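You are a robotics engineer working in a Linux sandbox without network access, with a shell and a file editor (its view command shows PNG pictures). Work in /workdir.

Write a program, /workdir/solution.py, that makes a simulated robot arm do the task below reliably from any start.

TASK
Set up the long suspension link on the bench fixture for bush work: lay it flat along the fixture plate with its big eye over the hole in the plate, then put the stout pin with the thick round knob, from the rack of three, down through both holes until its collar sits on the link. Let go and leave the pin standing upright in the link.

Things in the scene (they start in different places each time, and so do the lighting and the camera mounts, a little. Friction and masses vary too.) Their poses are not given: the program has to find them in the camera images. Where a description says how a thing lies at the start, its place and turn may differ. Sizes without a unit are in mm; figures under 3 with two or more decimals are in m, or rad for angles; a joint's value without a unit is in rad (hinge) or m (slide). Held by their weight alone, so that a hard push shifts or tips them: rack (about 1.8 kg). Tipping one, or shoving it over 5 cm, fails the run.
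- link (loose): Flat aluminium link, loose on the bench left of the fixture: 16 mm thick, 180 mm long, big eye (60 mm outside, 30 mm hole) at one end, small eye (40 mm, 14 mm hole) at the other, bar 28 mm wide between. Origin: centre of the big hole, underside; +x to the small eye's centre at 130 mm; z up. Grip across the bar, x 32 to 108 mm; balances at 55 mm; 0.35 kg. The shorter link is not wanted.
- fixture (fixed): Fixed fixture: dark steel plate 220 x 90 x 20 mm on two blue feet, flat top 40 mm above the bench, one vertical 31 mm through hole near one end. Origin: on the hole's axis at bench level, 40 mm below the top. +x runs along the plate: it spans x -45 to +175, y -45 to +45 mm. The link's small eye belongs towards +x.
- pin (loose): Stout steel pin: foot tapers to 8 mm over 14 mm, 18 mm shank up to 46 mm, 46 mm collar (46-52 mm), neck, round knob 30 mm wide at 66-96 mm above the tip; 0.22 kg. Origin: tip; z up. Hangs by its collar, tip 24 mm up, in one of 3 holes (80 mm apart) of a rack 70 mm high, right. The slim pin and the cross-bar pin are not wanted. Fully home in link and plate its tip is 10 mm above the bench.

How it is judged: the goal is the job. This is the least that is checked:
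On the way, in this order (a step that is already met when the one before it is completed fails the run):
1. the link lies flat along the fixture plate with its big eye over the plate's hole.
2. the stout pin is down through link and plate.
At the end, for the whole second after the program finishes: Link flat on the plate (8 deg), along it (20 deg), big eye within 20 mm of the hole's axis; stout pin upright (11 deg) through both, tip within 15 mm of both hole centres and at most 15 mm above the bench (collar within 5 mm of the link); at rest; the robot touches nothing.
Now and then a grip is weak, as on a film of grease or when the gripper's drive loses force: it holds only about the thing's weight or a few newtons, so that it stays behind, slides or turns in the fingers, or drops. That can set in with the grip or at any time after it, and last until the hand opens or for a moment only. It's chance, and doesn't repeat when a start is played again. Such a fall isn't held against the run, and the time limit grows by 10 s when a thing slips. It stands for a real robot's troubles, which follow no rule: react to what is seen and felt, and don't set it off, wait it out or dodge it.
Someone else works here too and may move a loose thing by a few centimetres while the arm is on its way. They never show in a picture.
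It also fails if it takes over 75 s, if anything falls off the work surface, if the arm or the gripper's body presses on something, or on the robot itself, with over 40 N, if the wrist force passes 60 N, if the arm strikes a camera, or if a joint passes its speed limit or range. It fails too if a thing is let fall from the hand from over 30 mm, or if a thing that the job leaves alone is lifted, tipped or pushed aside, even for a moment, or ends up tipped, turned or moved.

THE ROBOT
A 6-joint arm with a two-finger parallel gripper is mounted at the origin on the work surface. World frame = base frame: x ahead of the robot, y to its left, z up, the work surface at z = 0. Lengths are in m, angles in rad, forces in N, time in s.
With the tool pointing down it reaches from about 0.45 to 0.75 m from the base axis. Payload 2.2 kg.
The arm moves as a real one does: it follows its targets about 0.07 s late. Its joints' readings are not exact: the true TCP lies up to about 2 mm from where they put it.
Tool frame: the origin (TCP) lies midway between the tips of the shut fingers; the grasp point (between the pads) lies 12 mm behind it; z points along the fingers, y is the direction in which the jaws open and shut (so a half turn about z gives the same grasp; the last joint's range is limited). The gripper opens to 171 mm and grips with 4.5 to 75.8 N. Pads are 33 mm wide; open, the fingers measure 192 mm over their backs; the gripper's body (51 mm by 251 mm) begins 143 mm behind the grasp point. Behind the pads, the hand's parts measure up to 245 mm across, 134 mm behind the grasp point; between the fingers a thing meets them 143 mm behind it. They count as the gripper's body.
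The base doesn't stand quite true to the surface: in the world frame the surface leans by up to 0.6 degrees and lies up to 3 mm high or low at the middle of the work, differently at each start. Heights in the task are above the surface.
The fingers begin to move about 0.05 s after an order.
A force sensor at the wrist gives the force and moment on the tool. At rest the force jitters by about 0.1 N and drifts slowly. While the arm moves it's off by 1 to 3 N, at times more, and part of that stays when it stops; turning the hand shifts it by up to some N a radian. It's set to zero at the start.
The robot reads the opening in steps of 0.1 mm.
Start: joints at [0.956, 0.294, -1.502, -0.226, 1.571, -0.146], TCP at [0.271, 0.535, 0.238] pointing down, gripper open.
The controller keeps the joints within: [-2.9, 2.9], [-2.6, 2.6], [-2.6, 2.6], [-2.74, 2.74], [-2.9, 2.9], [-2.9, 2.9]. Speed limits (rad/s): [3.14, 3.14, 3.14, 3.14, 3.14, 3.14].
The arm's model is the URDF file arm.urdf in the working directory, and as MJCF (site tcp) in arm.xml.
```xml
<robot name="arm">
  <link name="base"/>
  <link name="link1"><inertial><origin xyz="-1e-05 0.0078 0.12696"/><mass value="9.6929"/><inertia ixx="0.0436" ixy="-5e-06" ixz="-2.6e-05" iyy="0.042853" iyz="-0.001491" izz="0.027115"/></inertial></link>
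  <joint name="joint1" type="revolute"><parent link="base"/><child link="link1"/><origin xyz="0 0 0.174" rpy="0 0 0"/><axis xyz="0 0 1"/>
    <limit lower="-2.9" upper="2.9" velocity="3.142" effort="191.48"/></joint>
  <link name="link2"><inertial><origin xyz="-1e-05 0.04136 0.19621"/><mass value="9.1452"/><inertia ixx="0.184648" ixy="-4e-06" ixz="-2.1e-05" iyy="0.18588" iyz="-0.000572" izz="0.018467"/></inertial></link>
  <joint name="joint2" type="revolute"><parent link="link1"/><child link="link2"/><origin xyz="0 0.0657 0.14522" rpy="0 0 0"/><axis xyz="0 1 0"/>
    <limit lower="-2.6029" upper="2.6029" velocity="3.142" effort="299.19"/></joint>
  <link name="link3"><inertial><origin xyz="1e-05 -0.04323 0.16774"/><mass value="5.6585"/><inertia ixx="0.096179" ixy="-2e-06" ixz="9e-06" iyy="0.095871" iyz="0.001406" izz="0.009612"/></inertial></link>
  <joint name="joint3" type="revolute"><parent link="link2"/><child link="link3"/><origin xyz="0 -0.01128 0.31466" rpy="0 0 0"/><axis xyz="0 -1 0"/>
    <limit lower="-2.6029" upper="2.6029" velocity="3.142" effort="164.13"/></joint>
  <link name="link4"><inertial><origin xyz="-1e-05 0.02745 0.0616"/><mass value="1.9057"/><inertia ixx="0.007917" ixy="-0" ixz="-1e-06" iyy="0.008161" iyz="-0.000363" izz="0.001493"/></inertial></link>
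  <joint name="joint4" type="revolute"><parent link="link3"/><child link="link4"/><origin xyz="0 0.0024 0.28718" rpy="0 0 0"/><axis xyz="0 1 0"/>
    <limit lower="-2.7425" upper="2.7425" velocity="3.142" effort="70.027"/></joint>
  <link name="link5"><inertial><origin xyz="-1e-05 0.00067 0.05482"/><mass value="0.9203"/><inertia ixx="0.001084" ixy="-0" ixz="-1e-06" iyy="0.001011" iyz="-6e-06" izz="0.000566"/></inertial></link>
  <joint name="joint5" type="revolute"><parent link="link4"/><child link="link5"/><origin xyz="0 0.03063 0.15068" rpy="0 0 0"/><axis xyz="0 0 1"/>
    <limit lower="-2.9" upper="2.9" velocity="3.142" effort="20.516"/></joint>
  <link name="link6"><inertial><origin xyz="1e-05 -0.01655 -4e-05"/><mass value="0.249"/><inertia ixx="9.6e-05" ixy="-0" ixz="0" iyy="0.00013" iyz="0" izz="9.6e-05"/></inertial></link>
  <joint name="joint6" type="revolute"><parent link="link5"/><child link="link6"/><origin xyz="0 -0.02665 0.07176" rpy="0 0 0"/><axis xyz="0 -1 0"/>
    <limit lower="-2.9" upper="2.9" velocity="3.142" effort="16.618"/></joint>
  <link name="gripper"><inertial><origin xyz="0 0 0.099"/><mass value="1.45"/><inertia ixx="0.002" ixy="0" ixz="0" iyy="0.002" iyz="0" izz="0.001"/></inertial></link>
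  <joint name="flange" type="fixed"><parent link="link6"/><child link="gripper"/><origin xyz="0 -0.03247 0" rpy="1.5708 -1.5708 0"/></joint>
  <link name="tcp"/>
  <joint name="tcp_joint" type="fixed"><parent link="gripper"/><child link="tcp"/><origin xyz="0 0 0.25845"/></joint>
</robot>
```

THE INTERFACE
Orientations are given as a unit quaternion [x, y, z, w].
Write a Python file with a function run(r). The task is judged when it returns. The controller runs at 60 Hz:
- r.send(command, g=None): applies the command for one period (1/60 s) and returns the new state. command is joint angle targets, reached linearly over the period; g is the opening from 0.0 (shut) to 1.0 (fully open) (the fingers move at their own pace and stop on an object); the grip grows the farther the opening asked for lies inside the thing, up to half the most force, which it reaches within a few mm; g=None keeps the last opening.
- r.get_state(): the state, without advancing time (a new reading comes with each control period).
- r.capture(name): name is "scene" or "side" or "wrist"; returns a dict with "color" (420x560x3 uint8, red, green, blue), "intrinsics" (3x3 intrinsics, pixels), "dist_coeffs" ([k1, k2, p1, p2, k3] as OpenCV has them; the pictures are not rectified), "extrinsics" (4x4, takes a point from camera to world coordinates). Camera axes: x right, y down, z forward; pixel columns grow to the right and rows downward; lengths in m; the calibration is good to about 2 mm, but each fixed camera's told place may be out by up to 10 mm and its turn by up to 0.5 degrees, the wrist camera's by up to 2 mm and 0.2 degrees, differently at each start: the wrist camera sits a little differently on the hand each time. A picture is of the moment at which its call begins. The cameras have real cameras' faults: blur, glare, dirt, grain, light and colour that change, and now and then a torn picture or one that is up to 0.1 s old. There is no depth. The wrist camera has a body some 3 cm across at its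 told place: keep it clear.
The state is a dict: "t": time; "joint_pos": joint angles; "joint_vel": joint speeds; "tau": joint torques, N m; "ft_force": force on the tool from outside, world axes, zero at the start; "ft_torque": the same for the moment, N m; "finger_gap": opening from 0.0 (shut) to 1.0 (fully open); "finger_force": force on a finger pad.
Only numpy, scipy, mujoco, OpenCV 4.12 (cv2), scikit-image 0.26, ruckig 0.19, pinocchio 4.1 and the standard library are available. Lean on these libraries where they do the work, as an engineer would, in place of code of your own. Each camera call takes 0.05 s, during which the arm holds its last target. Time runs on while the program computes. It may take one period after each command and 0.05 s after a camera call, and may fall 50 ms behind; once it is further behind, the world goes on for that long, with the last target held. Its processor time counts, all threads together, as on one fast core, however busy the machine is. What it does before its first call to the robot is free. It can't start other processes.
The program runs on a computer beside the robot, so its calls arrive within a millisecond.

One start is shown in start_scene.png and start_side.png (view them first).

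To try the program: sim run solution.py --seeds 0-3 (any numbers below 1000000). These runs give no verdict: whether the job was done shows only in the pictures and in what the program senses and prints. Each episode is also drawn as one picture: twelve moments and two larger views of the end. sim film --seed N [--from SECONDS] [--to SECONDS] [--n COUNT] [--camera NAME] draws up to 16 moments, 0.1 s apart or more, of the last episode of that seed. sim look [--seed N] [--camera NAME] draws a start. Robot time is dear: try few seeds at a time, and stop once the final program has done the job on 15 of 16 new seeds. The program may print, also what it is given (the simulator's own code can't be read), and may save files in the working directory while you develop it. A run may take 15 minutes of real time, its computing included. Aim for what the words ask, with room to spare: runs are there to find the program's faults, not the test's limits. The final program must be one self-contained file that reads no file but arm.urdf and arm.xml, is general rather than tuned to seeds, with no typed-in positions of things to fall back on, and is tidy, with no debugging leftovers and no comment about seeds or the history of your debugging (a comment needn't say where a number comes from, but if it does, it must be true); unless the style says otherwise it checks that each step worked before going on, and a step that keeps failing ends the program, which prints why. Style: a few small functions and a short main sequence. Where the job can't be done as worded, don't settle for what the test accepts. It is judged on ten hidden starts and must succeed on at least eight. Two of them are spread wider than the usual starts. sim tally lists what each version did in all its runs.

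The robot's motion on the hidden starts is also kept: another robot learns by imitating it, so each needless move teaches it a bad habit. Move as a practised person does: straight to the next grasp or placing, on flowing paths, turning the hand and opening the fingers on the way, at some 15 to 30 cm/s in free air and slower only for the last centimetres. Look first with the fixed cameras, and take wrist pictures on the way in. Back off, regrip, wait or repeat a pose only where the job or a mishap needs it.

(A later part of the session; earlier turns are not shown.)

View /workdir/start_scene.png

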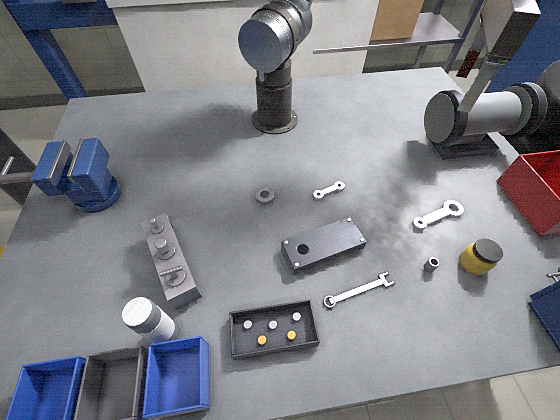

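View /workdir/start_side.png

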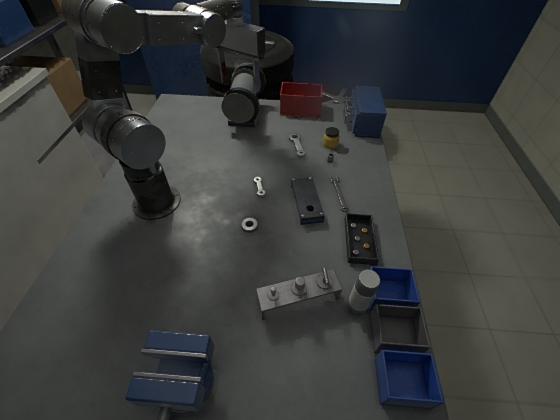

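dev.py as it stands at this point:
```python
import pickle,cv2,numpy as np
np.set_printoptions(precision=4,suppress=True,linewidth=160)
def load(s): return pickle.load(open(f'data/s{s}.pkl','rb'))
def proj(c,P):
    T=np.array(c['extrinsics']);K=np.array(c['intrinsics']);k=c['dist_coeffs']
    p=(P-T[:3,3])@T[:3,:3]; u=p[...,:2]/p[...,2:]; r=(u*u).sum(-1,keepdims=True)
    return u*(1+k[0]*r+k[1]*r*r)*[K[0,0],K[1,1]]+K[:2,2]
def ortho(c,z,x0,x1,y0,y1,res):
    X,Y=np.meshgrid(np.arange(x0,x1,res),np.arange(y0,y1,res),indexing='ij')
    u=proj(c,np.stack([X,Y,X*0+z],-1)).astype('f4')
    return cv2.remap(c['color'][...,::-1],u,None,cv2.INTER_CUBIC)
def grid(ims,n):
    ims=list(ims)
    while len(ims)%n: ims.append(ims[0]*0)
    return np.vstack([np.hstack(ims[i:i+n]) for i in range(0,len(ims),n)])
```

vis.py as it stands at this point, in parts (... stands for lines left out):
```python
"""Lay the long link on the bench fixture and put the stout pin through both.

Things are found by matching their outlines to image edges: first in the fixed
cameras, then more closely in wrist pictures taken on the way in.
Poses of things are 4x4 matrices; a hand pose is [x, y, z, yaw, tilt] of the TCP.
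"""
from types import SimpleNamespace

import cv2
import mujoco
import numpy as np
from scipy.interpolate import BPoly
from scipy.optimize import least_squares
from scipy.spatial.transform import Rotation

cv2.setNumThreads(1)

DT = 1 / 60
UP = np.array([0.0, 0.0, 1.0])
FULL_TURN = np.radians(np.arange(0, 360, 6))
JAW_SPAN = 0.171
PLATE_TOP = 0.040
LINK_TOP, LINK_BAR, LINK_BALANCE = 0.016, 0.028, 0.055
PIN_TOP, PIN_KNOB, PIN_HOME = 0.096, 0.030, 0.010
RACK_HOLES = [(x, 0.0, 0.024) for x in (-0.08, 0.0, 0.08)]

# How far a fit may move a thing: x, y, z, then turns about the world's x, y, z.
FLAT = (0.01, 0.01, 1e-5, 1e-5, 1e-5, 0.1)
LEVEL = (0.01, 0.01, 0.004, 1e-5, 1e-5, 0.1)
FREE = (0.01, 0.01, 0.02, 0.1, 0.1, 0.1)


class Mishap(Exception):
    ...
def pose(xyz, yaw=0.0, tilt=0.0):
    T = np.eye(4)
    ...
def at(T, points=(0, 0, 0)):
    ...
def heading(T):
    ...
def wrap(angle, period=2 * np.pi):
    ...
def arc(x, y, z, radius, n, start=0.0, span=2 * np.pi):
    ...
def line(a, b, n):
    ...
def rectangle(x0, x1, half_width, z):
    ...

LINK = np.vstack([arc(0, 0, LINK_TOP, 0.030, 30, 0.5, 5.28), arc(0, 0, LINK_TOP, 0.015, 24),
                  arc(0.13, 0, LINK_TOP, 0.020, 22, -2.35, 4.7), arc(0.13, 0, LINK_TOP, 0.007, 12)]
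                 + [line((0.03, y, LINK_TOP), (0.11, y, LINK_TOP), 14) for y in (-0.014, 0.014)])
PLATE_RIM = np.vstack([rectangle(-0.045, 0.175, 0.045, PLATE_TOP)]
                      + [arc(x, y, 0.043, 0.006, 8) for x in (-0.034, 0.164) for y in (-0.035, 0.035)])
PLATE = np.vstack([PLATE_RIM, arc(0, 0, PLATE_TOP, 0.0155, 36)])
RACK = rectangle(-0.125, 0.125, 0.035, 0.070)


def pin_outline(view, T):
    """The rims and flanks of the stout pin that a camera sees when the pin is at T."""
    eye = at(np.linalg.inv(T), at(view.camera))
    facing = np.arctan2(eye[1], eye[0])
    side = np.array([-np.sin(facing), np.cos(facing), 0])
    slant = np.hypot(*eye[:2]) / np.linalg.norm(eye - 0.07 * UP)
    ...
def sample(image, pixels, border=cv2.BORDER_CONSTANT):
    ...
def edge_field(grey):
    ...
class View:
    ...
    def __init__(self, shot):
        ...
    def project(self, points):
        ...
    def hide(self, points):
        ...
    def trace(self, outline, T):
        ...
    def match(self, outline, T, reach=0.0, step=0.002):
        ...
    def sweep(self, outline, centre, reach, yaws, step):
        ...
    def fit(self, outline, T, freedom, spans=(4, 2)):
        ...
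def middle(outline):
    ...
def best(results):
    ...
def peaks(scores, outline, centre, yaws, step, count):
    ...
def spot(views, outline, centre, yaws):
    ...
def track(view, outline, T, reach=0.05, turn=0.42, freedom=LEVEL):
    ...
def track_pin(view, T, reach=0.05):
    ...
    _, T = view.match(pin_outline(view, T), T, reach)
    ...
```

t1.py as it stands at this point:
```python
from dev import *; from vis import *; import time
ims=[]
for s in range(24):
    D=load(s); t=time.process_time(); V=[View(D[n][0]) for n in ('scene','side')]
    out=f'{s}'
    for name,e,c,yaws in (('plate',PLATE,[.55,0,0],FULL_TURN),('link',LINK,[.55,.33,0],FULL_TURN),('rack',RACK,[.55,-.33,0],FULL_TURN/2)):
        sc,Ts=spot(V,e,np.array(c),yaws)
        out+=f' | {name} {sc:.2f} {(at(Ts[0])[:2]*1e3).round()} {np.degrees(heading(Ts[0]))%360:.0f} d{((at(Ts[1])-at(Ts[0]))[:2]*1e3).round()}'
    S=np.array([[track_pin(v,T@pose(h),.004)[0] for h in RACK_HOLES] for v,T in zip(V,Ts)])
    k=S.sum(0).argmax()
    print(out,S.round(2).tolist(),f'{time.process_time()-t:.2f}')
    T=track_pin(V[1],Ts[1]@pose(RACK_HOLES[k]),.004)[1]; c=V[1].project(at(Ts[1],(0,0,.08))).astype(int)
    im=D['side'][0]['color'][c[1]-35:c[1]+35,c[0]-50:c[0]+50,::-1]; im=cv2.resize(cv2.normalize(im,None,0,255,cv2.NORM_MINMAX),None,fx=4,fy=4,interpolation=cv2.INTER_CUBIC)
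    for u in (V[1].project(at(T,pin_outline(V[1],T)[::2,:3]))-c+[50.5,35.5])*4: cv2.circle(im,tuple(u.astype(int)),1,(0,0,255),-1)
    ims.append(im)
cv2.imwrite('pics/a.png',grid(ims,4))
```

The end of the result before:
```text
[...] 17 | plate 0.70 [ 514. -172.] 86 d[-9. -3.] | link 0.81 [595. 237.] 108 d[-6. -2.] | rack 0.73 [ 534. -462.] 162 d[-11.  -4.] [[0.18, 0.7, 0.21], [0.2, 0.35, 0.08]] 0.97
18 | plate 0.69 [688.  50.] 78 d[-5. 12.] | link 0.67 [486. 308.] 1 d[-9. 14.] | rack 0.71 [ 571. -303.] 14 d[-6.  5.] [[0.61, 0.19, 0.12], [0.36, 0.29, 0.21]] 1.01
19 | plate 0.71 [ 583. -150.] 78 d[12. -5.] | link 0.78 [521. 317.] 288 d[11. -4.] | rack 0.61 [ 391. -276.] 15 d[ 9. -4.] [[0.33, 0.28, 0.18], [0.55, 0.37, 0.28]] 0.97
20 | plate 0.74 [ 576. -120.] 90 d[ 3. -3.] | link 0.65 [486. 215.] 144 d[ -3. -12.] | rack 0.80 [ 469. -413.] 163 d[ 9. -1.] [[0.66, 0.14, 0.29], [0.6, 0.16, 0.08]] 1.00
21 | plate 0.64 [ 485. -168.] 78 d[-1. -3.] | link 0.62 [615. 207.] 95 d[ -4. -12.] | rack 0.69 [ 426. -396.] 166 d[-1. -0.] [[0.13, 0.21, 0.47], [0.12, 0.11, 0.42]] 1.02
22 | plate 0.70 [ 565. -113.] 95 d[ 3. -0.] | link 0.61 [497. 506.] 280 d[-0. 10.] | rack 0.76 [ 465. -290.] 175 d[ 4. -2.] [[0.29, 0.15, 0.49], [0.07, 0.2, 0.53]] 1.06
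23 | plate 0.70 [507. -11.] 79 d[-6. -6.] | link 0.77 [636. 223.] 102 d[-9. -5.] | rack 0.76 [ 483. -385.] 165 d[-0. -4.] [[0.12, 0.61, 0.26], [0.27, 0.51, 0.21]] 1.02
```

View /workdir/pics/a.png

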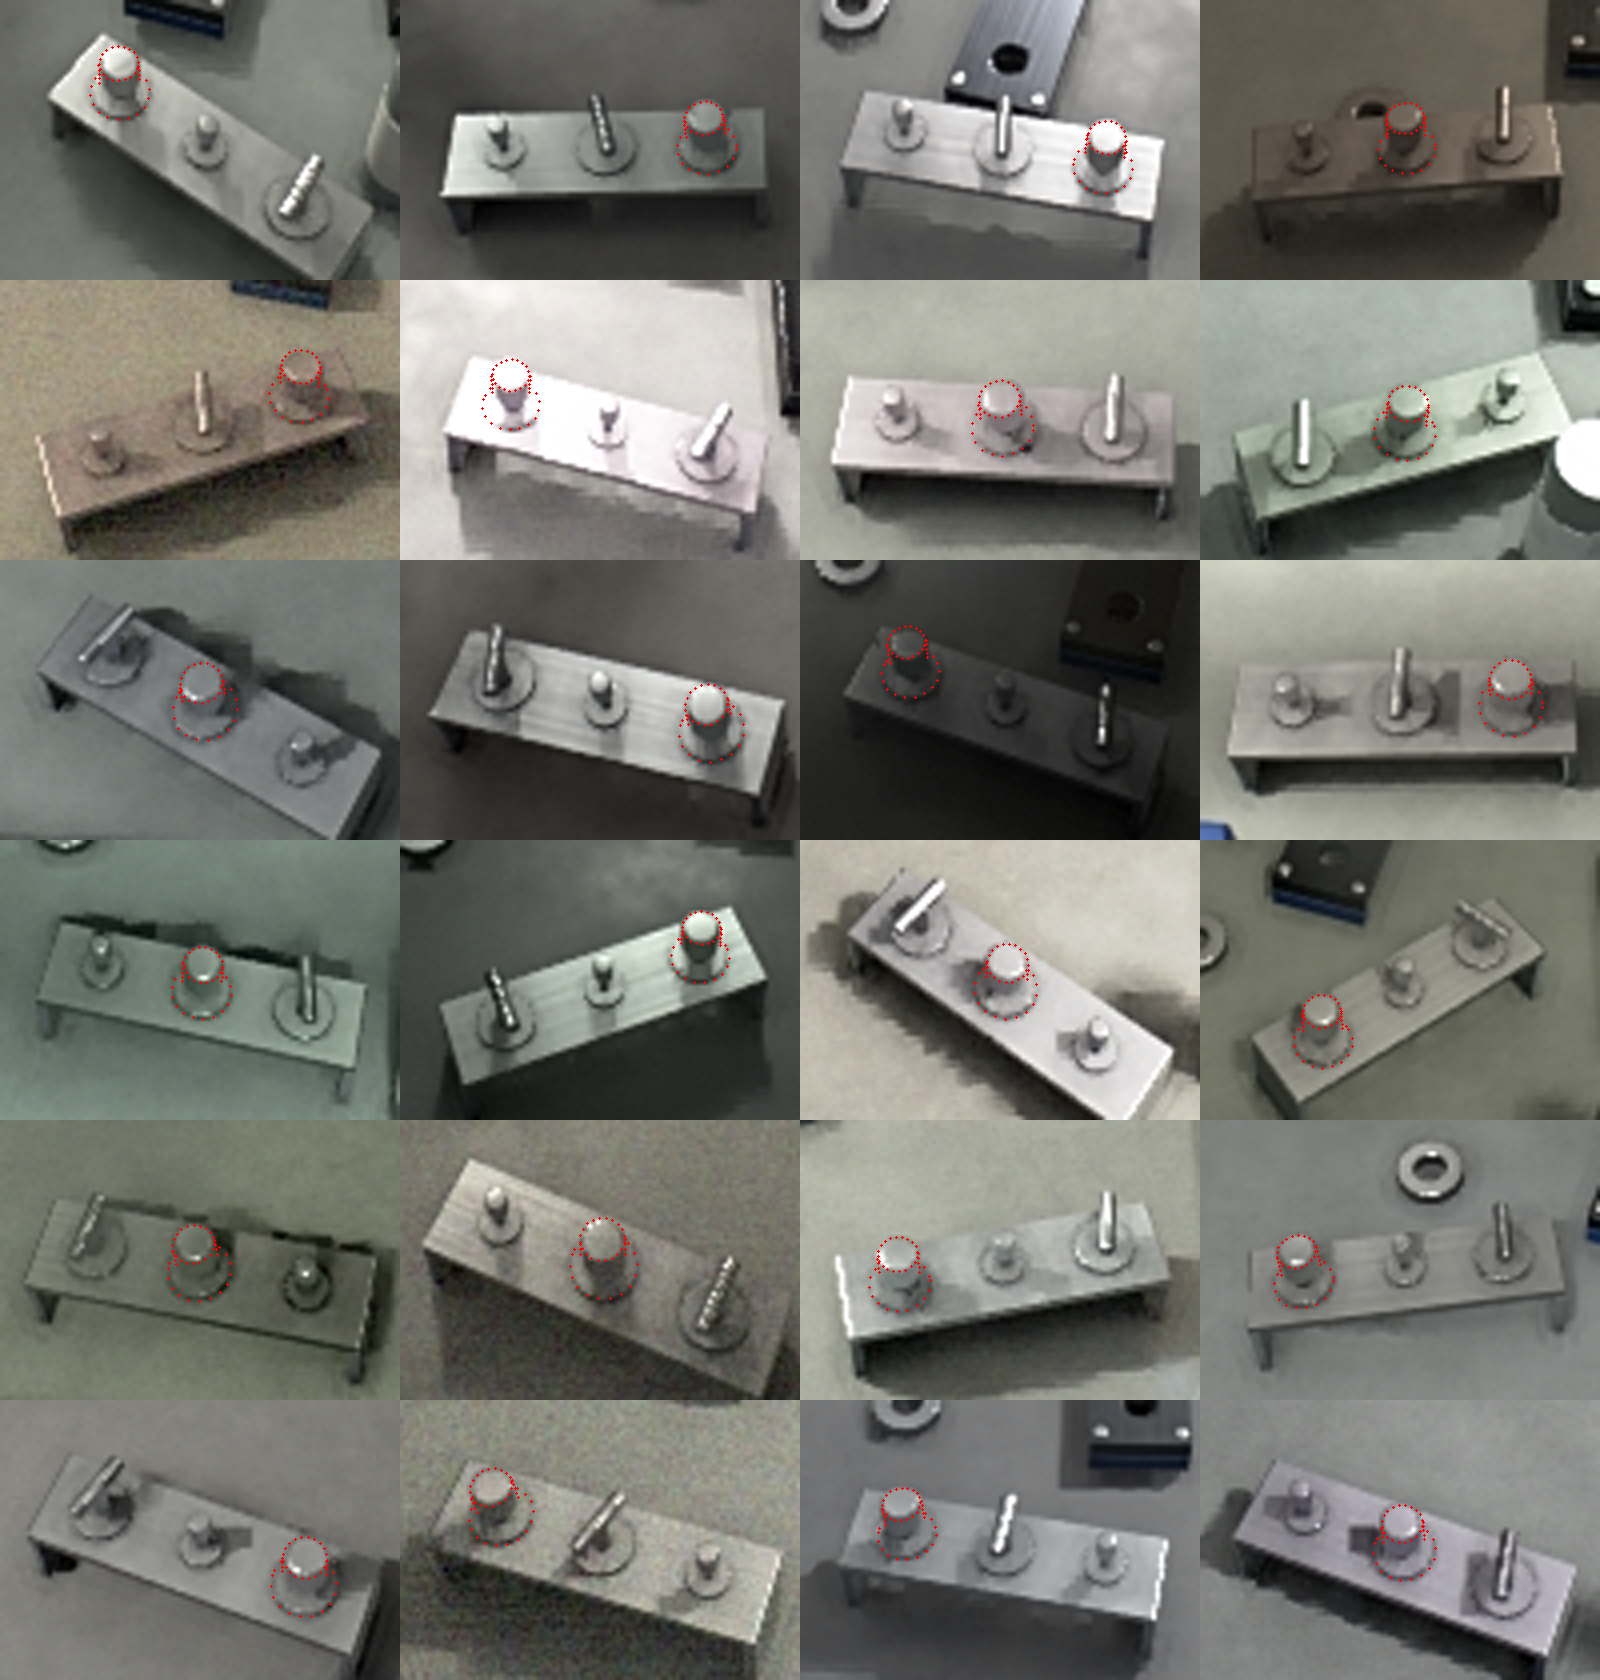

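```bash
cd /workdir; cat > rest.py <<'E'


def search_link(view, centre):
    """Find a link that may lie on the bench, on the plate or leaning on something."""
    results = []
    for z in (0, PLATE_TOP / 2, PLATE_TOP):
        level = np.r_[centre[:2], z]
        for T in peaks(view.sweep(LINK, level, 0.14, FULL_TURN, 0.004), LINK, level, FULL_TURN, 0.004, 3):
            results.append(view.fit(LINK, T, FREE, (6, 6, 4, 3, 2)))
    score, T = best(results)
    flat = view.fit(LINK, pose(at(T, middle(LINK)), heading(T)) @ pose(-middle(LINK)), LEVEL)
    return flat if flat[0] > score - 0.04 else (score, T)


def search_pin(view, centre):
    """Find a pin that may stand in a hole or lie on its side on the bench."""
    starts = [pose(np.r_[centre[:2], z]) for z in (PIN_HOME, PIN_RACKED)]
    starts += [pose(np.r_[centre[:2], 0.0227], yaw, PIN_LEAN) @ pose(-0.052 * UP) for yaw in FULL_TURN[::2]]
    results = []
    for start in starts:
        tiles = [pose((x, y, 0)) @ start for x in (-0.12, -0.04, 0.04, 0.12) for y in (-0.12, -0.04, 0.04, 0.12)]
        results += [view.match(pin_outline(view, T), T, 0.04, 0.003) for T in tiles]
    results.sort(key=lambda result: -result[0])
    return best(view.fit(pin_outline(view, T), T, LEVEL, (4, 3, 2)) for _, T in results[:8])


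# ---------------------------------------------------------------- moving

def back(hand, height):
    return hand + np.r_[0, 0, height, 0, 0]


class Arm:
    """The hand follows a moving average of a lead point. A move returns as soon as the lead
    has arrived, so consecutive moves flow into each other."""

    def __init__(self, r):
        self.r, self.state = r, r.get_state()
        self.model = mujoco.MjModel.from_xml_path("arm.xml")
        self.data = mujoco.MjData(self.model)
        self.q = np.array(self.state["joint_pos"])
        hand = self.frame(self.q)
        self.mount = np.linalg.inv(hand) @ r.capture("wrist")["extrinsics"]
        self.lead = np.r_[at(hand), heading(hand), 0]
        self.trail = np.tile(self.lead, (len(SMOOTHING), 1))
        self.opening, self.held = JAW_SPAN, None
        self.loads = deque([0.0], maxlen=60)

    @property
    def gap(self):
        return self.state["finger_gap"] * JAW_SPAN

    def frame(self, q):
        """The hand's frame: at the TCP, z back along the fingers, the jaws along y."""
        self.data.qpos[:] = q
        mujoco.mj_kinematics(self.model, self.data)
        mujoco.mj_comPos(self.model, self.data)
        T = np.eye(4)
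        T[:3] = np.c_[self.data.site_xmat[0].reshape(3, 3) * (1, -1, -1), self.data.site_xpos[0]]
        return T

    def solve(self, hand):
        goal, q, J = pose(hand[:3], *hand[3:]), self.q, np.zeros((6, 6))
        for _ in range(3):
            T = self.frame(q)
            mujoco.mj_jacSite(self.model, self.data, J[:3], J[3:], 0)
            error = np.r_[at(goal) - at(T), Rotation.from_matrix(goal[:3, :3] @ T[:3, :3].T).as_rotvec()]
            q = q + np.linalg.solve(J.T @ J + 1e-4 * np.eye(6), J.T @ error)
        q = np.clip(q, *(self.model.jnt_range + (0.03, -0.03)).T)
        return self.q + (q - self.q) / max(1, abs(q - self.q).max() / (JOINT_SPEED * DT))

    def tick(self):
        """Run one control period, watching for a knock or a lost grip."""
        travel = self.lead[:3] - self.trail[0, :3]
        self.trail = np.vstack([self.trail[1:], self.lead])
        self.q = self.solve(np.average(self.trail, 0, SMOOTHING))
        self.state = self.r.send(self.q, self.opening / JAW_SPAN)
        self.loads.append(self.state["ft_force"][2])
        if np.dot(self.state["ft_force"], travel) < -KNOCK * np.linalg.norm(travel):
            self.halt()
            raise Mishap("the hand ran into something")
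        if self.held and self.gap < self.held - 0.006:
            self.held = None
            raise Mishap("the part slipped out of the fingers")

    def halt(self):
        """Stop where the hand is now."""
        self.lead = np.r_[at(self.frame(self.state["joint_pos"])), np.average(self.trail, 0, SMOOTHING)[3:]]
        self.trail[:] = self.lead

    def follow(self, path, speed, until=None):
        """Take the lead along a path of hand poses; stops and returns True once until() holds."""
        steps = np.diff(path, axis=0)
        times = np.r_[0, np.maximum(np.linalg.norm(steps[:, :3], axis=1) / speed,
                                    (abs(steps[:, 3:]) / TURN_SPEEDS).max(1)).cumsum()]
        for t in np.linspace(0, times[-1], max(round(times[-1] / DT), 1) + 1)[1:]:
            self.lead = np.array([np.interp(t, times, column) for column in np.transpose(path)])
            self.tick()
            if until and until():
                return True
        return False

    def move(self, goal, speed, until=None):
        return self.follow([self.lead, goal], speed, until)

    def swing(self, goal, top):
        """Travel on an arch that leaves upwards and arrives from above."""
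        knots = np.array([self.lead, self.lead, goal, goal])
        knots[1:3, 2] = np.maximum(knots[1:3, 2], top)
        self.follow(BPoly(knots[:, None], [0, 1])(np.linspace(0, 1, 40)), CRUISE)

    def settle(self, until=None):
        return any(self.move(self.lead, CREEP, until) for _ in SMOOTHING)

    def touching(self):
        return self.loads[-1] > np.median(self.loads) + TOUCH

    def lower(self, goal, beyond=0.0):
        """Go down to goal, and slowly up to `beyond` further, until something is touched.
        Returns the height of the touch above goal, or None."""
        touched = (self.move(back(goal, beyond / 2), CLOSE, self.touching)
                   or self.move(back(goal, -beyond), CREEP, self.touching) or self.settle(self.touching))
        if not touched:
            return None
        self.halt()
        return self.lead[2] - goal[2]

    def grip(self, width):
        self.opening = width - 0.012
        gaps = deque(maxlen=4)
        for _ in range(60):
            self.tick()
            gaps.append(self.gap)
            if len(gaps) == 4 and np.ptp(gaps) < 0.0003 and self.gap < width + 0.004:
                break
        if abs(self.gap - width) > 0.004:
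            raise Mishap(f"the fingers closed on {self.gap * 1e3:.0f} mm, not {width * 1e3:.0f} mm")
        self.held = width

    def release(self):
        clear = min(self.gap + 0.006, OPEN - 0.002)
        self.opening, self.held = OPEN, None
        for _ in range(40):
            self.tick()
            if self.gap > clear:
                break

    def look(self):
        """A wrist view with the hand masked out; view.hand is the hand's frame when it was taken."""
        view = View(self.r.capture("wrist"))
        view.hand = view.camera @ np.linalg.inv(self.mount)
        view.clear[int(view.project(at(view.hand, (0.0255, 0, 0.16)))[1]):] = 0
        for side in (-1, 1):
            view.hide(at(view.hand, [(x, side * (self.gap / 2 + y), z) for x in (-0.018, 0.018)
                                     for y, z in ((-0.001, 0), (0.007, 0), (-0.001, 0.1), (0.022, 0.1))]))
        return view


# ---------------------------------------------------------------- the job

def survey(r):
    """Find the plate, the link to its left and the stout pin to its right in the fixed cameras."""
    for _ in range(3):
        views = [View(r.capture(name)) for name in ("scene", "side")]
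        plate_score, plates = spot(views, PLATE, MID_REACH, FULL_TURN)
        beside = at(plates[0], middle(PLATE))[1]
        link_score, links = spot(views, LINK, MID_REACH + (0, beside + 0.36, 0), FULL_TURN)
        rack_score, racks = spot(views, RACK, MID_REACH + (0, beside - 0.36, 0), FULL_TURN[:45] * 2 / 3)
        holes = [[track_pin(view, rack @ pose(hole), 0.004) for view, rack in zip(views, racks)]
                 for hole in RACK_HOLES]
        pin_score, pins = best(((a[0] + b[0]) / 2, (a[1], b[1])) for a, b in holes)
        if min(plate_score, link_score, rack_score) > SURE and pin_score > 0.25:
            plate, link, pin = (pose((at(a) + at(b)) / 2, heading(a)) for a, b in (plates, links, pins))
            return SimpleNamespace(plate=plate, link=link, pin=pin, rack_yaw=heading(racks[0]), lost=None)
    raise Mishap("the fixed cameras do not show the plate, the link and the stout pin")


def note(job, name, found):
    """Keep a measured pose if its score is good, and tell whether it was."""
    score, T = found
    if score > SURE:
        setattr(job, name, T)
    return score > SURE


def link_seated(job, within=0.005):
    T = np.linalg.inv(job.plate) @ job.link
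    return (np.hypot(*at(T)[:2]) < within and abs(T[2, 3] - PLATE_TOP) < 0.008
            and abs(heading(T)) < 0.15 and T[2, 2] > 0.995)


def pin_home(job):
    x, y, z = at(job.pin) - at(job.plate)
    return np.hypot(x, y) < 0.01 and z < PIN_HOME + 0.008 and job.pin[2, 2] > 0.98


def home_in(arm, aim, measure, standoff, top):
    """Swing over to aim() and come down to `standoff` above it, measuring again on the way."""
    arm.swing(back(aim(), standoff + 0.05), top)
    arm.move(back(aim(), standoff + 0.03), NEAR)
    measure(arm.look())
    for _ in range(5):
        before = aim()
        arm.move(back(before, standoff), NEAR)
        if measure(arm.look()) and np.all(abs(aim() - before) < (0.004, 0.004, 0.008, 0.08, 0.08)):
            return aim()
    raise Mishap("the wrist camera does not show the target where it should be")


def take(arm, goal, width):
    """Go down round a part and grip it."""
    arm.opening = width + 0.024
    touch = arm.lower(goal)
    if touch is not None:
        if touch > 0.007:
            raise Mishap("the fingers came down on top of something")
        arm.move(back(arm.lead, 0.002), CLOSE)
    arm.grip(width)
    return np.linalg.inv(arm.frame(arm.state["joint_pos"]))


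def link_yaws(arm, job):
    """The hand's yaws for taking and for laying the link that need the least turning."""
    def within_range(T, flip):
        bearing = np.arctan2(T[1, 3], T[0, 3]) - 0.16
        offset = wrap(heading(T) + flip - bearing)
        return bearing + offset if abs(offset) < 2.6 else np.nan

    pairs = np.array([[within_range(T, flip) for T in (job.link, job.plate)] for flip in (0, np.pi)])
    turning = abs(pairs[:, 0] - arm.lead[3]) + abs(pairs[:, 1] - pairs[:, 0])
    if np.isnan(turning).all():
        raise Mishap("the wrist cannot turn the link onto the plate")
    return pairs[np.nanargmin(turning)]


def pick_link(arm, job):
    job.lost = "link"
    yaw, job.lay_yaw = link_yaws(arm, job)

    def aim():
        along = yaw + wrap(heading(job.link) - yaw, np.pi)
        tilt = -np.arcsin(job.link[2, 0]) * np.cos(along - heading(job.link))
        return np.r_[at(job.link, (LINK_BALANCE, 0, 0.004)), along, tilt]

    arm.opening = OPEN
    goal = home_in(arm, aim, lambda view: note(job, "link", track(view, LINK, job.link)), 0.025, arm.lead[2])
    job.in_hand = take(arm, goal, LINK_BAR) @ job.link
    arm.move(back(goal, 0.025), NEAR)


def lay_link(arm, job):
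    def aim():
        hand = job.plate @ pose(PLATE_TOP * UP) @ np.linalg.inv(job.in_hand)
        return np.r_[at(hand), job.lay_yaw + wrap(heading(hand) - job.lay_yaw), 0]

    def measure(view):
        score, link = track(view, LINK, view.hand @ job.in_hand, 0.03, 0.06)
        note(job, "in_hand", (score, np.linalg.inv(view.hand) @ link))
        view.hide(at(view.hand @ job.in_hand, LINK[:, :3]))
        return note(job, "plate", track(view, PLATE_RIM, job.plate, 0.02, 0.06))

    goal = home_in(arm, aim, measure, 0.015, 0.13)
    touch = arm.lower(goal, 0.01)
    if touch is None:
        raise Mishap("the link did not meet the plate")
    job.link = job.plate @ pose(PLATE_TOP * UP)
    arm.release()
    arm.move(back(arm.lead, 0.06), NEAR)
    if not (any(check_link(arm.look(), job) for _ in range(3)) and link_seated(job)):
        raise Mishap("the link's big eye is not over the hole")


def check_link(view, job):
    """Measure the plate and the link that lies on it in one view."""
    seen = note(job, "link", track(view, LINK, job.link))
    view.hide(at(job.link, LINK[:, :3]))
    note(job, "plate", view.fit(PLATE_RIM, job.plate, LEVEL))
    return seen


def pick_pin(arm, job):
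    job.lost = "pin"
    if job.pin[2, 2] > 0.7:
        across = wrap(job.rack_yaw, np.pi)
        yaw, tilt, lean = np.clip(arm.lead[3], across - 0.6, across + 0.6), 0.0, 0.0
    else:
        yaw = wrap(heading(job.pin), np.pi)
        tilt, lean = np.cos(yaw - heading(job.pin)) * np.array([SCOOP_TILT, PIN_LEAN])

    def aim():
        depth = 0.003 if lean else 0.019
        return np.r_[at(pose(at(job.pin, 0.081 * UP), yaw, tilt), -depth * UP), yaw, tilt]

    arm.opening = OPEN
    goal = home_in(arm, aim, lambda view: note(job, "pin", track_pin(view, job.pin)), 0.042, 0.2)
    job.in_hand = take(arm, goal, PIN_KNOB) @ job.pin
    job.taken_at, job.upright_tilt = goal, tilt - lean
    arm.move(back(goal, 0.06), NEAR)


def insert_pin(arm, job):
    along = heading(job.plate)
    yaw, tilt = np.clip(arm.lead[3], along - 1.0, along + 1.0), job.upright_tilt
    if tilt:
        # The wrist can lay the hand this far over only at right angles to the arm's plane.
        x, y, _ = at(job.plate)
        yaw = np.arctan2(y, x) + np.arcsin(0.21 / np.hypot(x, y)) + np.copysign(np.pi / 2, tilt)

    def aim():
        hole = np.r_[(at(job.plate) + at(job.link))[:2] / 2, job.plate[2, 3] + PIN_HOME]
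        return np.r_[hole - at(pose(0, yaw, tilt), at(job.in_hand)), yaw, tilt]

    def measure(view):
        view.hide(at(view.hand @ job.in_hand, PIN_HULL))
        return check_link(view, job)

    goal = home_in(arm, aim, measure, 0.06, 0.24)
    if not link_seated(job):
        raise Mishap("the link has been moved off the hole")
    touch = arm.lower(goal, 0.01)
    if touch is None or touch > 0.026:
        raise Mishap("the pin did not go down onto its collar")
    arm.release()
    arm.move(back(arm.lead, 0.07), NEAR)
    arm.settle()
    home = job.plate @ pose(PIN_HOME * UP)
    if not (any(note(job, "pin", track_pin(arm.look(), home, 0.012)) for _ in range(3)) and pin_home(job)):
        raise Mishap("the pin does not stand in the link")


def return_pin(arm, job):
    """Put the pin back where it was taken, to free the hand for the link."""
    arm.swing(back(job.taken_at, 0.08), 0.24)
    arm.lower(job.taken_at, 0.004)
    arm.release()
    arm.move(back(job.taken_at, 0.1), NEAR)


def recover(arm, job):
    """Back off after a mishap and, if the hand is empty, find the part again."""
    if arm.held:
        arm.move(back(arm.lead, 0.04), NEAR)
        return
    centre = at(arm.frame(arm.state["joint_pos"]))
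    arm.release()
    yaw = arm.lead[3]
    arm.swing(np.r_[at(pose(centre, yaw), (-0.04, 0, 0))[:2], 0.18, yaw, 0], 0.18)
    arm.settle()
    search = search_link if job.lost == "link" else search_pin
    if not any(note(job, job.lost, search(arm.look(), centre)) for _ in range(2)):
        raise Mishap(f"the {job.lost} is not to be seen")


def next_step(arm, job):
    if arm.held == LINK_BAR:
        return lay_link
    if arm.held == PIN_KNOB:
        return insert_pin if link_seated(job) else return_pin
    return pick_pin if link_seated(job) else pick_link


def run(r):
    arm = Arm(r)
    try:
        job = survey(r)
    except Mishap as why:
        print(f"Stopped: {why}.")
        return
    step, mishaps = pick_link, 0
    while not pin_home(job):
        try:
            step(arm, job)
            step = next_step(arm, job)
        except Mishap as why:
            print(f"{step.__name__}: {why}.")
            step, mishaps = recover, mishaps + 1
            if mishaps > MAX_MISHAPS:
                print("Stopped: too many mishaps.")
                return
    print("Done: the link lies on the fixture with the stout pin through it.")
E
cat vis.py rest.py > solution.py
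python3 - <<'E'
s=open('solution.py').read()
s=s.replace("from types","from collections import deque\nfrom types")
s=s.replace('''PIN_TOP, PIN_KNOB, PIN_HOME = 0.096, 0.030, 0.010
RACK_HOLES = [(x, 0.0, 0.024) for x in (-0.08, 0.0, 0.08)]
''','''PIN_TOP, PIN_KNOB = 0.096, 0.030
PIN_HOME, PIN_RACKED = 0.010, 0.024     # height of the tip
PIN_LEAN = np.radians(100.3)            # tilt of a fallen pin, resting on collar and knob
RACK_HOLES = [(x, 0.0, PIN_RACKED) for x in (-0.08, 0.0, 0.08)]

MID_REACH = np.array([0.55, 0.0, 0.0])
JAW_SPAN, OPEN = 0.171, 0.075
CRUISE, NEAR, CLOSE, CREEP = 0.28, 0.15, 0.07, 0.025    # m/s
TURN_SPEEDS, JOINT_SPEED = (1.7, 0.9), 2.5              # rad/s
SMOOTHING = np.hanning(24)[1:-1]
SCOOP_TILT = np.radians(30)             # tilt of the hand that takes up a fallen pin
TOUCH, KNOCK = 6.0, 18.0                # N
SURE = 0.4                              # least score of a trusted match
MAX_MISHAPS = 6
''').replace("JAW_SPAN = 0.171\n","\n")
s=s.replace("0.035, 0.070)\n","0.035, 0.070)\nPIN_HULL = np.vstack([arc(0, 0, z, radius, 12) for z, radius in ((0, 0.005), (0.05, 0.025), (PIN_TOP, 0.017))])[:, :3]\n")
open('solution.py','w').write(s)
E
rm vis.py rest.py mot.py fly.py
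cat > harness.py <<'E'

import pickle as _pk
_EV=[]; _LOG=[]; _R=[None]; _V=[None]; _STEP=['']; _K=[]
_vi=View.__init__
def _init(self,shot): _vi(self,shot); self.shot=shot; _V[0]=self
View.__init__=_init
_note=note
def note(job,name,found):
    v=_V[0]; old=getattr(job,name); T=found[1]
    _EV.append(dict(t=_R[0].get_state()['t'],step=_STEP[0],name=name,score=found[0],T=T,old=old,hand=v.hand,shot=v.shot,clear=v.clear>0))
    return _note(job,name,found)
def _wrap(f):
    def g(arm,job):
        _STEP[0]=f.__name__; _R[0].t0=_R[0].get_state()['t']; _R[0].job=job; _R[0].arm=arm; return f(arm,job)
    g.__name__=f.__name__; return g
for _n in ('pick_link','lay_link','pick_pin','insert_pin','return_pin','recover'): globals()[_n]=_wrap(globals()[_n])
class _P:
    def __init__(s,r): s.r=r; s.t0=0; s.fired=None
    def get_state(s): return s.r.get_state()
    def capture(s,n):
        c=s.r.capture(n)
        if n=='scene': _K.append(c)
        return c
    def send(s,q,g=None):
        if _DROP:
            t=s.get_state()['t']
            if s.fired is None and _STEP[0]==_DROP[0] and t-s.t0>_DROP[1]: s.fired=t
            if s.fired and t-s.fired<.22: g=.034/.171
        st=s.r.send(q,g); _LOG.append((_STEP[0],st,q)); return st
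_run=run
def run(r):
    _R[0]=_P(r)
    try: _run(_R[0])
    finally:
        end=[r.capture(n) for n in ('scene','side','wrist')]
        k=int(abs(_K[0]['extrinsics'][0][3])*1e7)%100000
        _pk.dump((_EV,_LOG,end,getattr(_R[0],'job',None)),open(f'data/run_{k}.pkl','wb')); print('KEY',k)
E
cat > go.sh <<'E'
#!/bin/bash
(cat solution.py; echo "_DROP=${2:-None}"; cat harness.py) > devrun.py
sim run devrun.py --seeds $1 > run.log; grep -v "KEY\|printed:" run.log | sed 's/(forces.*limit)//'
python3 - <<'P'
import re,os
for s,k in re.findall(r'seed (\d+):.*?KEY (\d+)',open('run.log').read(),re.S): os.rename(f'data/run_{k}.pkl',f'data/r{s}.pkl')
P
E
cat > show.py <<'E'
import sys; from dev import *; from solution import *
ims=[]
for s in sys.argv[1:]:
    EV,LOG,end,job=pickle.load(open(f'data/r{s}.pkl','rb')); print('seed',s); last=None
    for e in EV:
        T=e['T']; print(f"{e['t']:5.2f} {e['step']:10s} {e['name']:7s} {e['score']:.2f} z={e['hand'][2,3]*1e3:.0f}",(at(T)*1e3).round(1),f"{np.degrees(heading(T)):.1f}",'d',((at(T)-at(e['old']))*1e3).round(1))
        v=View(e['shot'])
        if e['shot'] is not last: ims.append(e['shot']['color'][...,::-1].copy()); cv2.putText(ims[-1],f"{s} {e['step']} {e['t']:.1f}",(125,35),0,.55,(0,255,255),1)
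        last=e['shot']
        if e['name']=='in_hand': T=e['hand']@T
        o={'link':LINK,'in_hand':LINK,'plate':PLATE_RIM}.get(e['name']); o=pin_outline(v,T) if o is None else o
        for u in v.project(at(T,o[:,:3])).round().astype(int):
            if 0<=u[0]<560 and 0<=u[1]<420: ims[-1][u[1],u[0]]=(0,0,255) if e['clear'][u[1],u[0]] else (255,0,0)
cv2.imwrite('pics/a.png',grid([i[15:350,120:450] for i in ims],5))
E
chmod +x go.sh; ./go.sh 0-1; python3 show.py 0 1
```

View /workdir/pics/a.png

```text
seed 0: ran (15.7 s, 0.8 s of it while the program computed)
  peaks : {'wrist_N': 7.75, 'joint_speed': 0.4}
    Done: the link lies on the fixture with the stout pin through it.
seed 1: ran (16.39 s, 0.82 s of it while the program computed)
  peaks : {'wrist_N': 7.5, 'joint_speed': 0.71}
    Done: the link lies on the fixture with the stout pin through it.
seed 0 drawn, picture: /workdir/pics/film_30_0.png
seed 1 drawn, picture: /workdir/pics/film_30_1.png
2 run
seed 0
 2.60 pick_link  link    0.94 z=112 [498.9 217.9   3.2] 80.7 d [ 7.1 -6.2  3.2]
 2.83 pick_link  link    0.94 z=73 [499.3 217.8   3.7] 80.9 d [ 0.4 -0.   0.4]
 5.80 lay_link   in_hand 0.69 z=118 [-54.7  -0.6  -4.6] 0.0 d [ 0.3 -0.8 -0.5]
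 5.80 lay_link   plate   0.37 z=118 [ 567.5 -176.3    4.8] 74.4 d [1.9 0.6 4.8]
 6.05 lay_link   in_hand 0.74 z=98 [-54.4  -0.5  -3.9] 0.1 d [0.2 0.1 0.6]
 6.05 lay_link   plate   0.80 z=98 [ 571.6 -178.5    2.9] 76.1 d [ 6.  -1.6  2.9]
 6.15 lay_link   in_hand 0.75 z=82 [-54.4  -1.   -2.9] 0.3 d [ 0.1 -0.4  1. ]
 6.15 lay_link   plate   0.71 z=82 [ 572.6 -177.4    0.8] 76.5 d [ 1.   1.1 -2.1]
 7.37 lay_link   link    0.97 z=68 [ 574.4 -178.    43. ] 76.1 d [ 1.8 -0.6  2.1]
 7.37 lay_link   plate   0.75 z=68 [ 571.5 -177.6    3.8] 76.1 d [-1.1 -0.2  3. ]
 8.47 pick_pin   pin     0.27 z=189 [ 519.2 -323.9   24. ] 135.7 d [ 2.4  2.4 -0. ]
 8.72 pick_pin   pin     0.48 z=169 [ 522.1 -324.5   24. ] 139.4 d [5.4 1.9 0. ]
 8.80 pick_pin   pin     0.48 z=154 [ 521.7 -328.3   24. ] 147.6 d [-0.5 -3.8 -0. ]
11.50 insert_pin link    0.88 z=213 [ 574.1 -176.3   49. ] 76.6 d [-0.3  1.7  6. ]
11.50 insert_pin plate   0.68 z=213 [ 570.1 -177.7    4.2] 76.2 d [-1.4 -0.   0.5]
11.75 insert_pin link    0.97 z=177 [ 573.2 -177.7   44.6] 76.4 d [-1.  -1.4 -4.4]
11.75 insert_pin plate   0.81 z=177 [ 570.5 -177.7    5.7] 76.2 d [0.3 0.  1.5]
14.25 insert_pin pin     0.56 z=145 [ 572.5 -177.7   15.7] 78.9 d [ 50.8 150.7  -8.3]
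seed 1
 2.23 pick_link  link    0.90 z=109 [377.3 414.9   1.8] -14.4 d [-3.9 10.1  1.8]
 2.48 pick_link  link    0.92 z=67 [377.3 415.3   0.3] -14.5 d [-0.   0.4 -1.4]
 5.22 lay_link   in_hand 0.69 z=119 [-55.    0.9  -7.7] 0.4 d [ 0.2  0.9 -3.7]
 5.22 lay_link   plate   0.29 z=119 [482.1  53.6  -2. ] 102.3 d [-7.5  8.4 -2. ]
 5.46 lay_link   in_hand 0.72 z=109 [-54.7   1.1  -7.4] 0.2 d [0.3 0.3 0.3]
 5.46 lay_link   plate   0.63 z=109 [485.   46.7   0.2] 102.8 d [-4.6  1.5  0.2]
 5.54 lay_link   in_hand 0.72 z=89 [-54.6   1.1  -7.1] 0.1 d [ 0.1 -0.   0.4]
 5.54 lay_link   plate   0.68 z=89 [484.9  48.9  -1.8] 103.0 d [-0.1  2.2 -1.9]
 6.86 lay_link   link    0.95 z=66 [487.   49.1  38.7] 102.9 d [2.1 0.3 0.5]
 6.86 lay_link   plate   0.77 z=66 [484.5  48.5   1.4] 102.6 d [-0.4 -0.4  3.1]
 8.61 pick_pin   pin     0.35 z=188 [ 475.8 -300.9   24. ] 0.7 d [-8.5  6.2  0. ]
 8.86 pick_pin   pin     0.48 z=167 [ 475.9 -304.9   24. ] -2.5 d [-8.5  2.1 -0. ]
 8.96 pick_pin   pin     0.36 z=151 [ 476.2 -303.2   24. ] -11.1 d [ 0.3  1.8 -0. ]
 9.03 pick_pin   pin     0.53 z=148 [ 476.1 -303.9   24. ] -14.3 d [ 0.2  1.  -0. ]
12.34 insert_pin link    0.91 z=206 [485.4  54.1  39.2] 103.1 d [-1.6  5.   0.5]
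12.34 insert_pin plate   0.53 z=206 [484.3  48.9   2.4] 102.8 d [-0.2  0.4  1.1]
12.59 insert_pin link    0.95 z=174 [485.1  51.   37.1] 103.0 d [-0.2 -3.1 -2.1]
12.59 insert_pin plate   0.81 z=174 [484.1  49.7   1.2] 103.0 d [-0.2  0.8 -1.3]
14.94 insert_pin pin     0.68 z=143 [484.6  51.3  11.2] 104.9 d [  8.6 355.2 -12.8]
```

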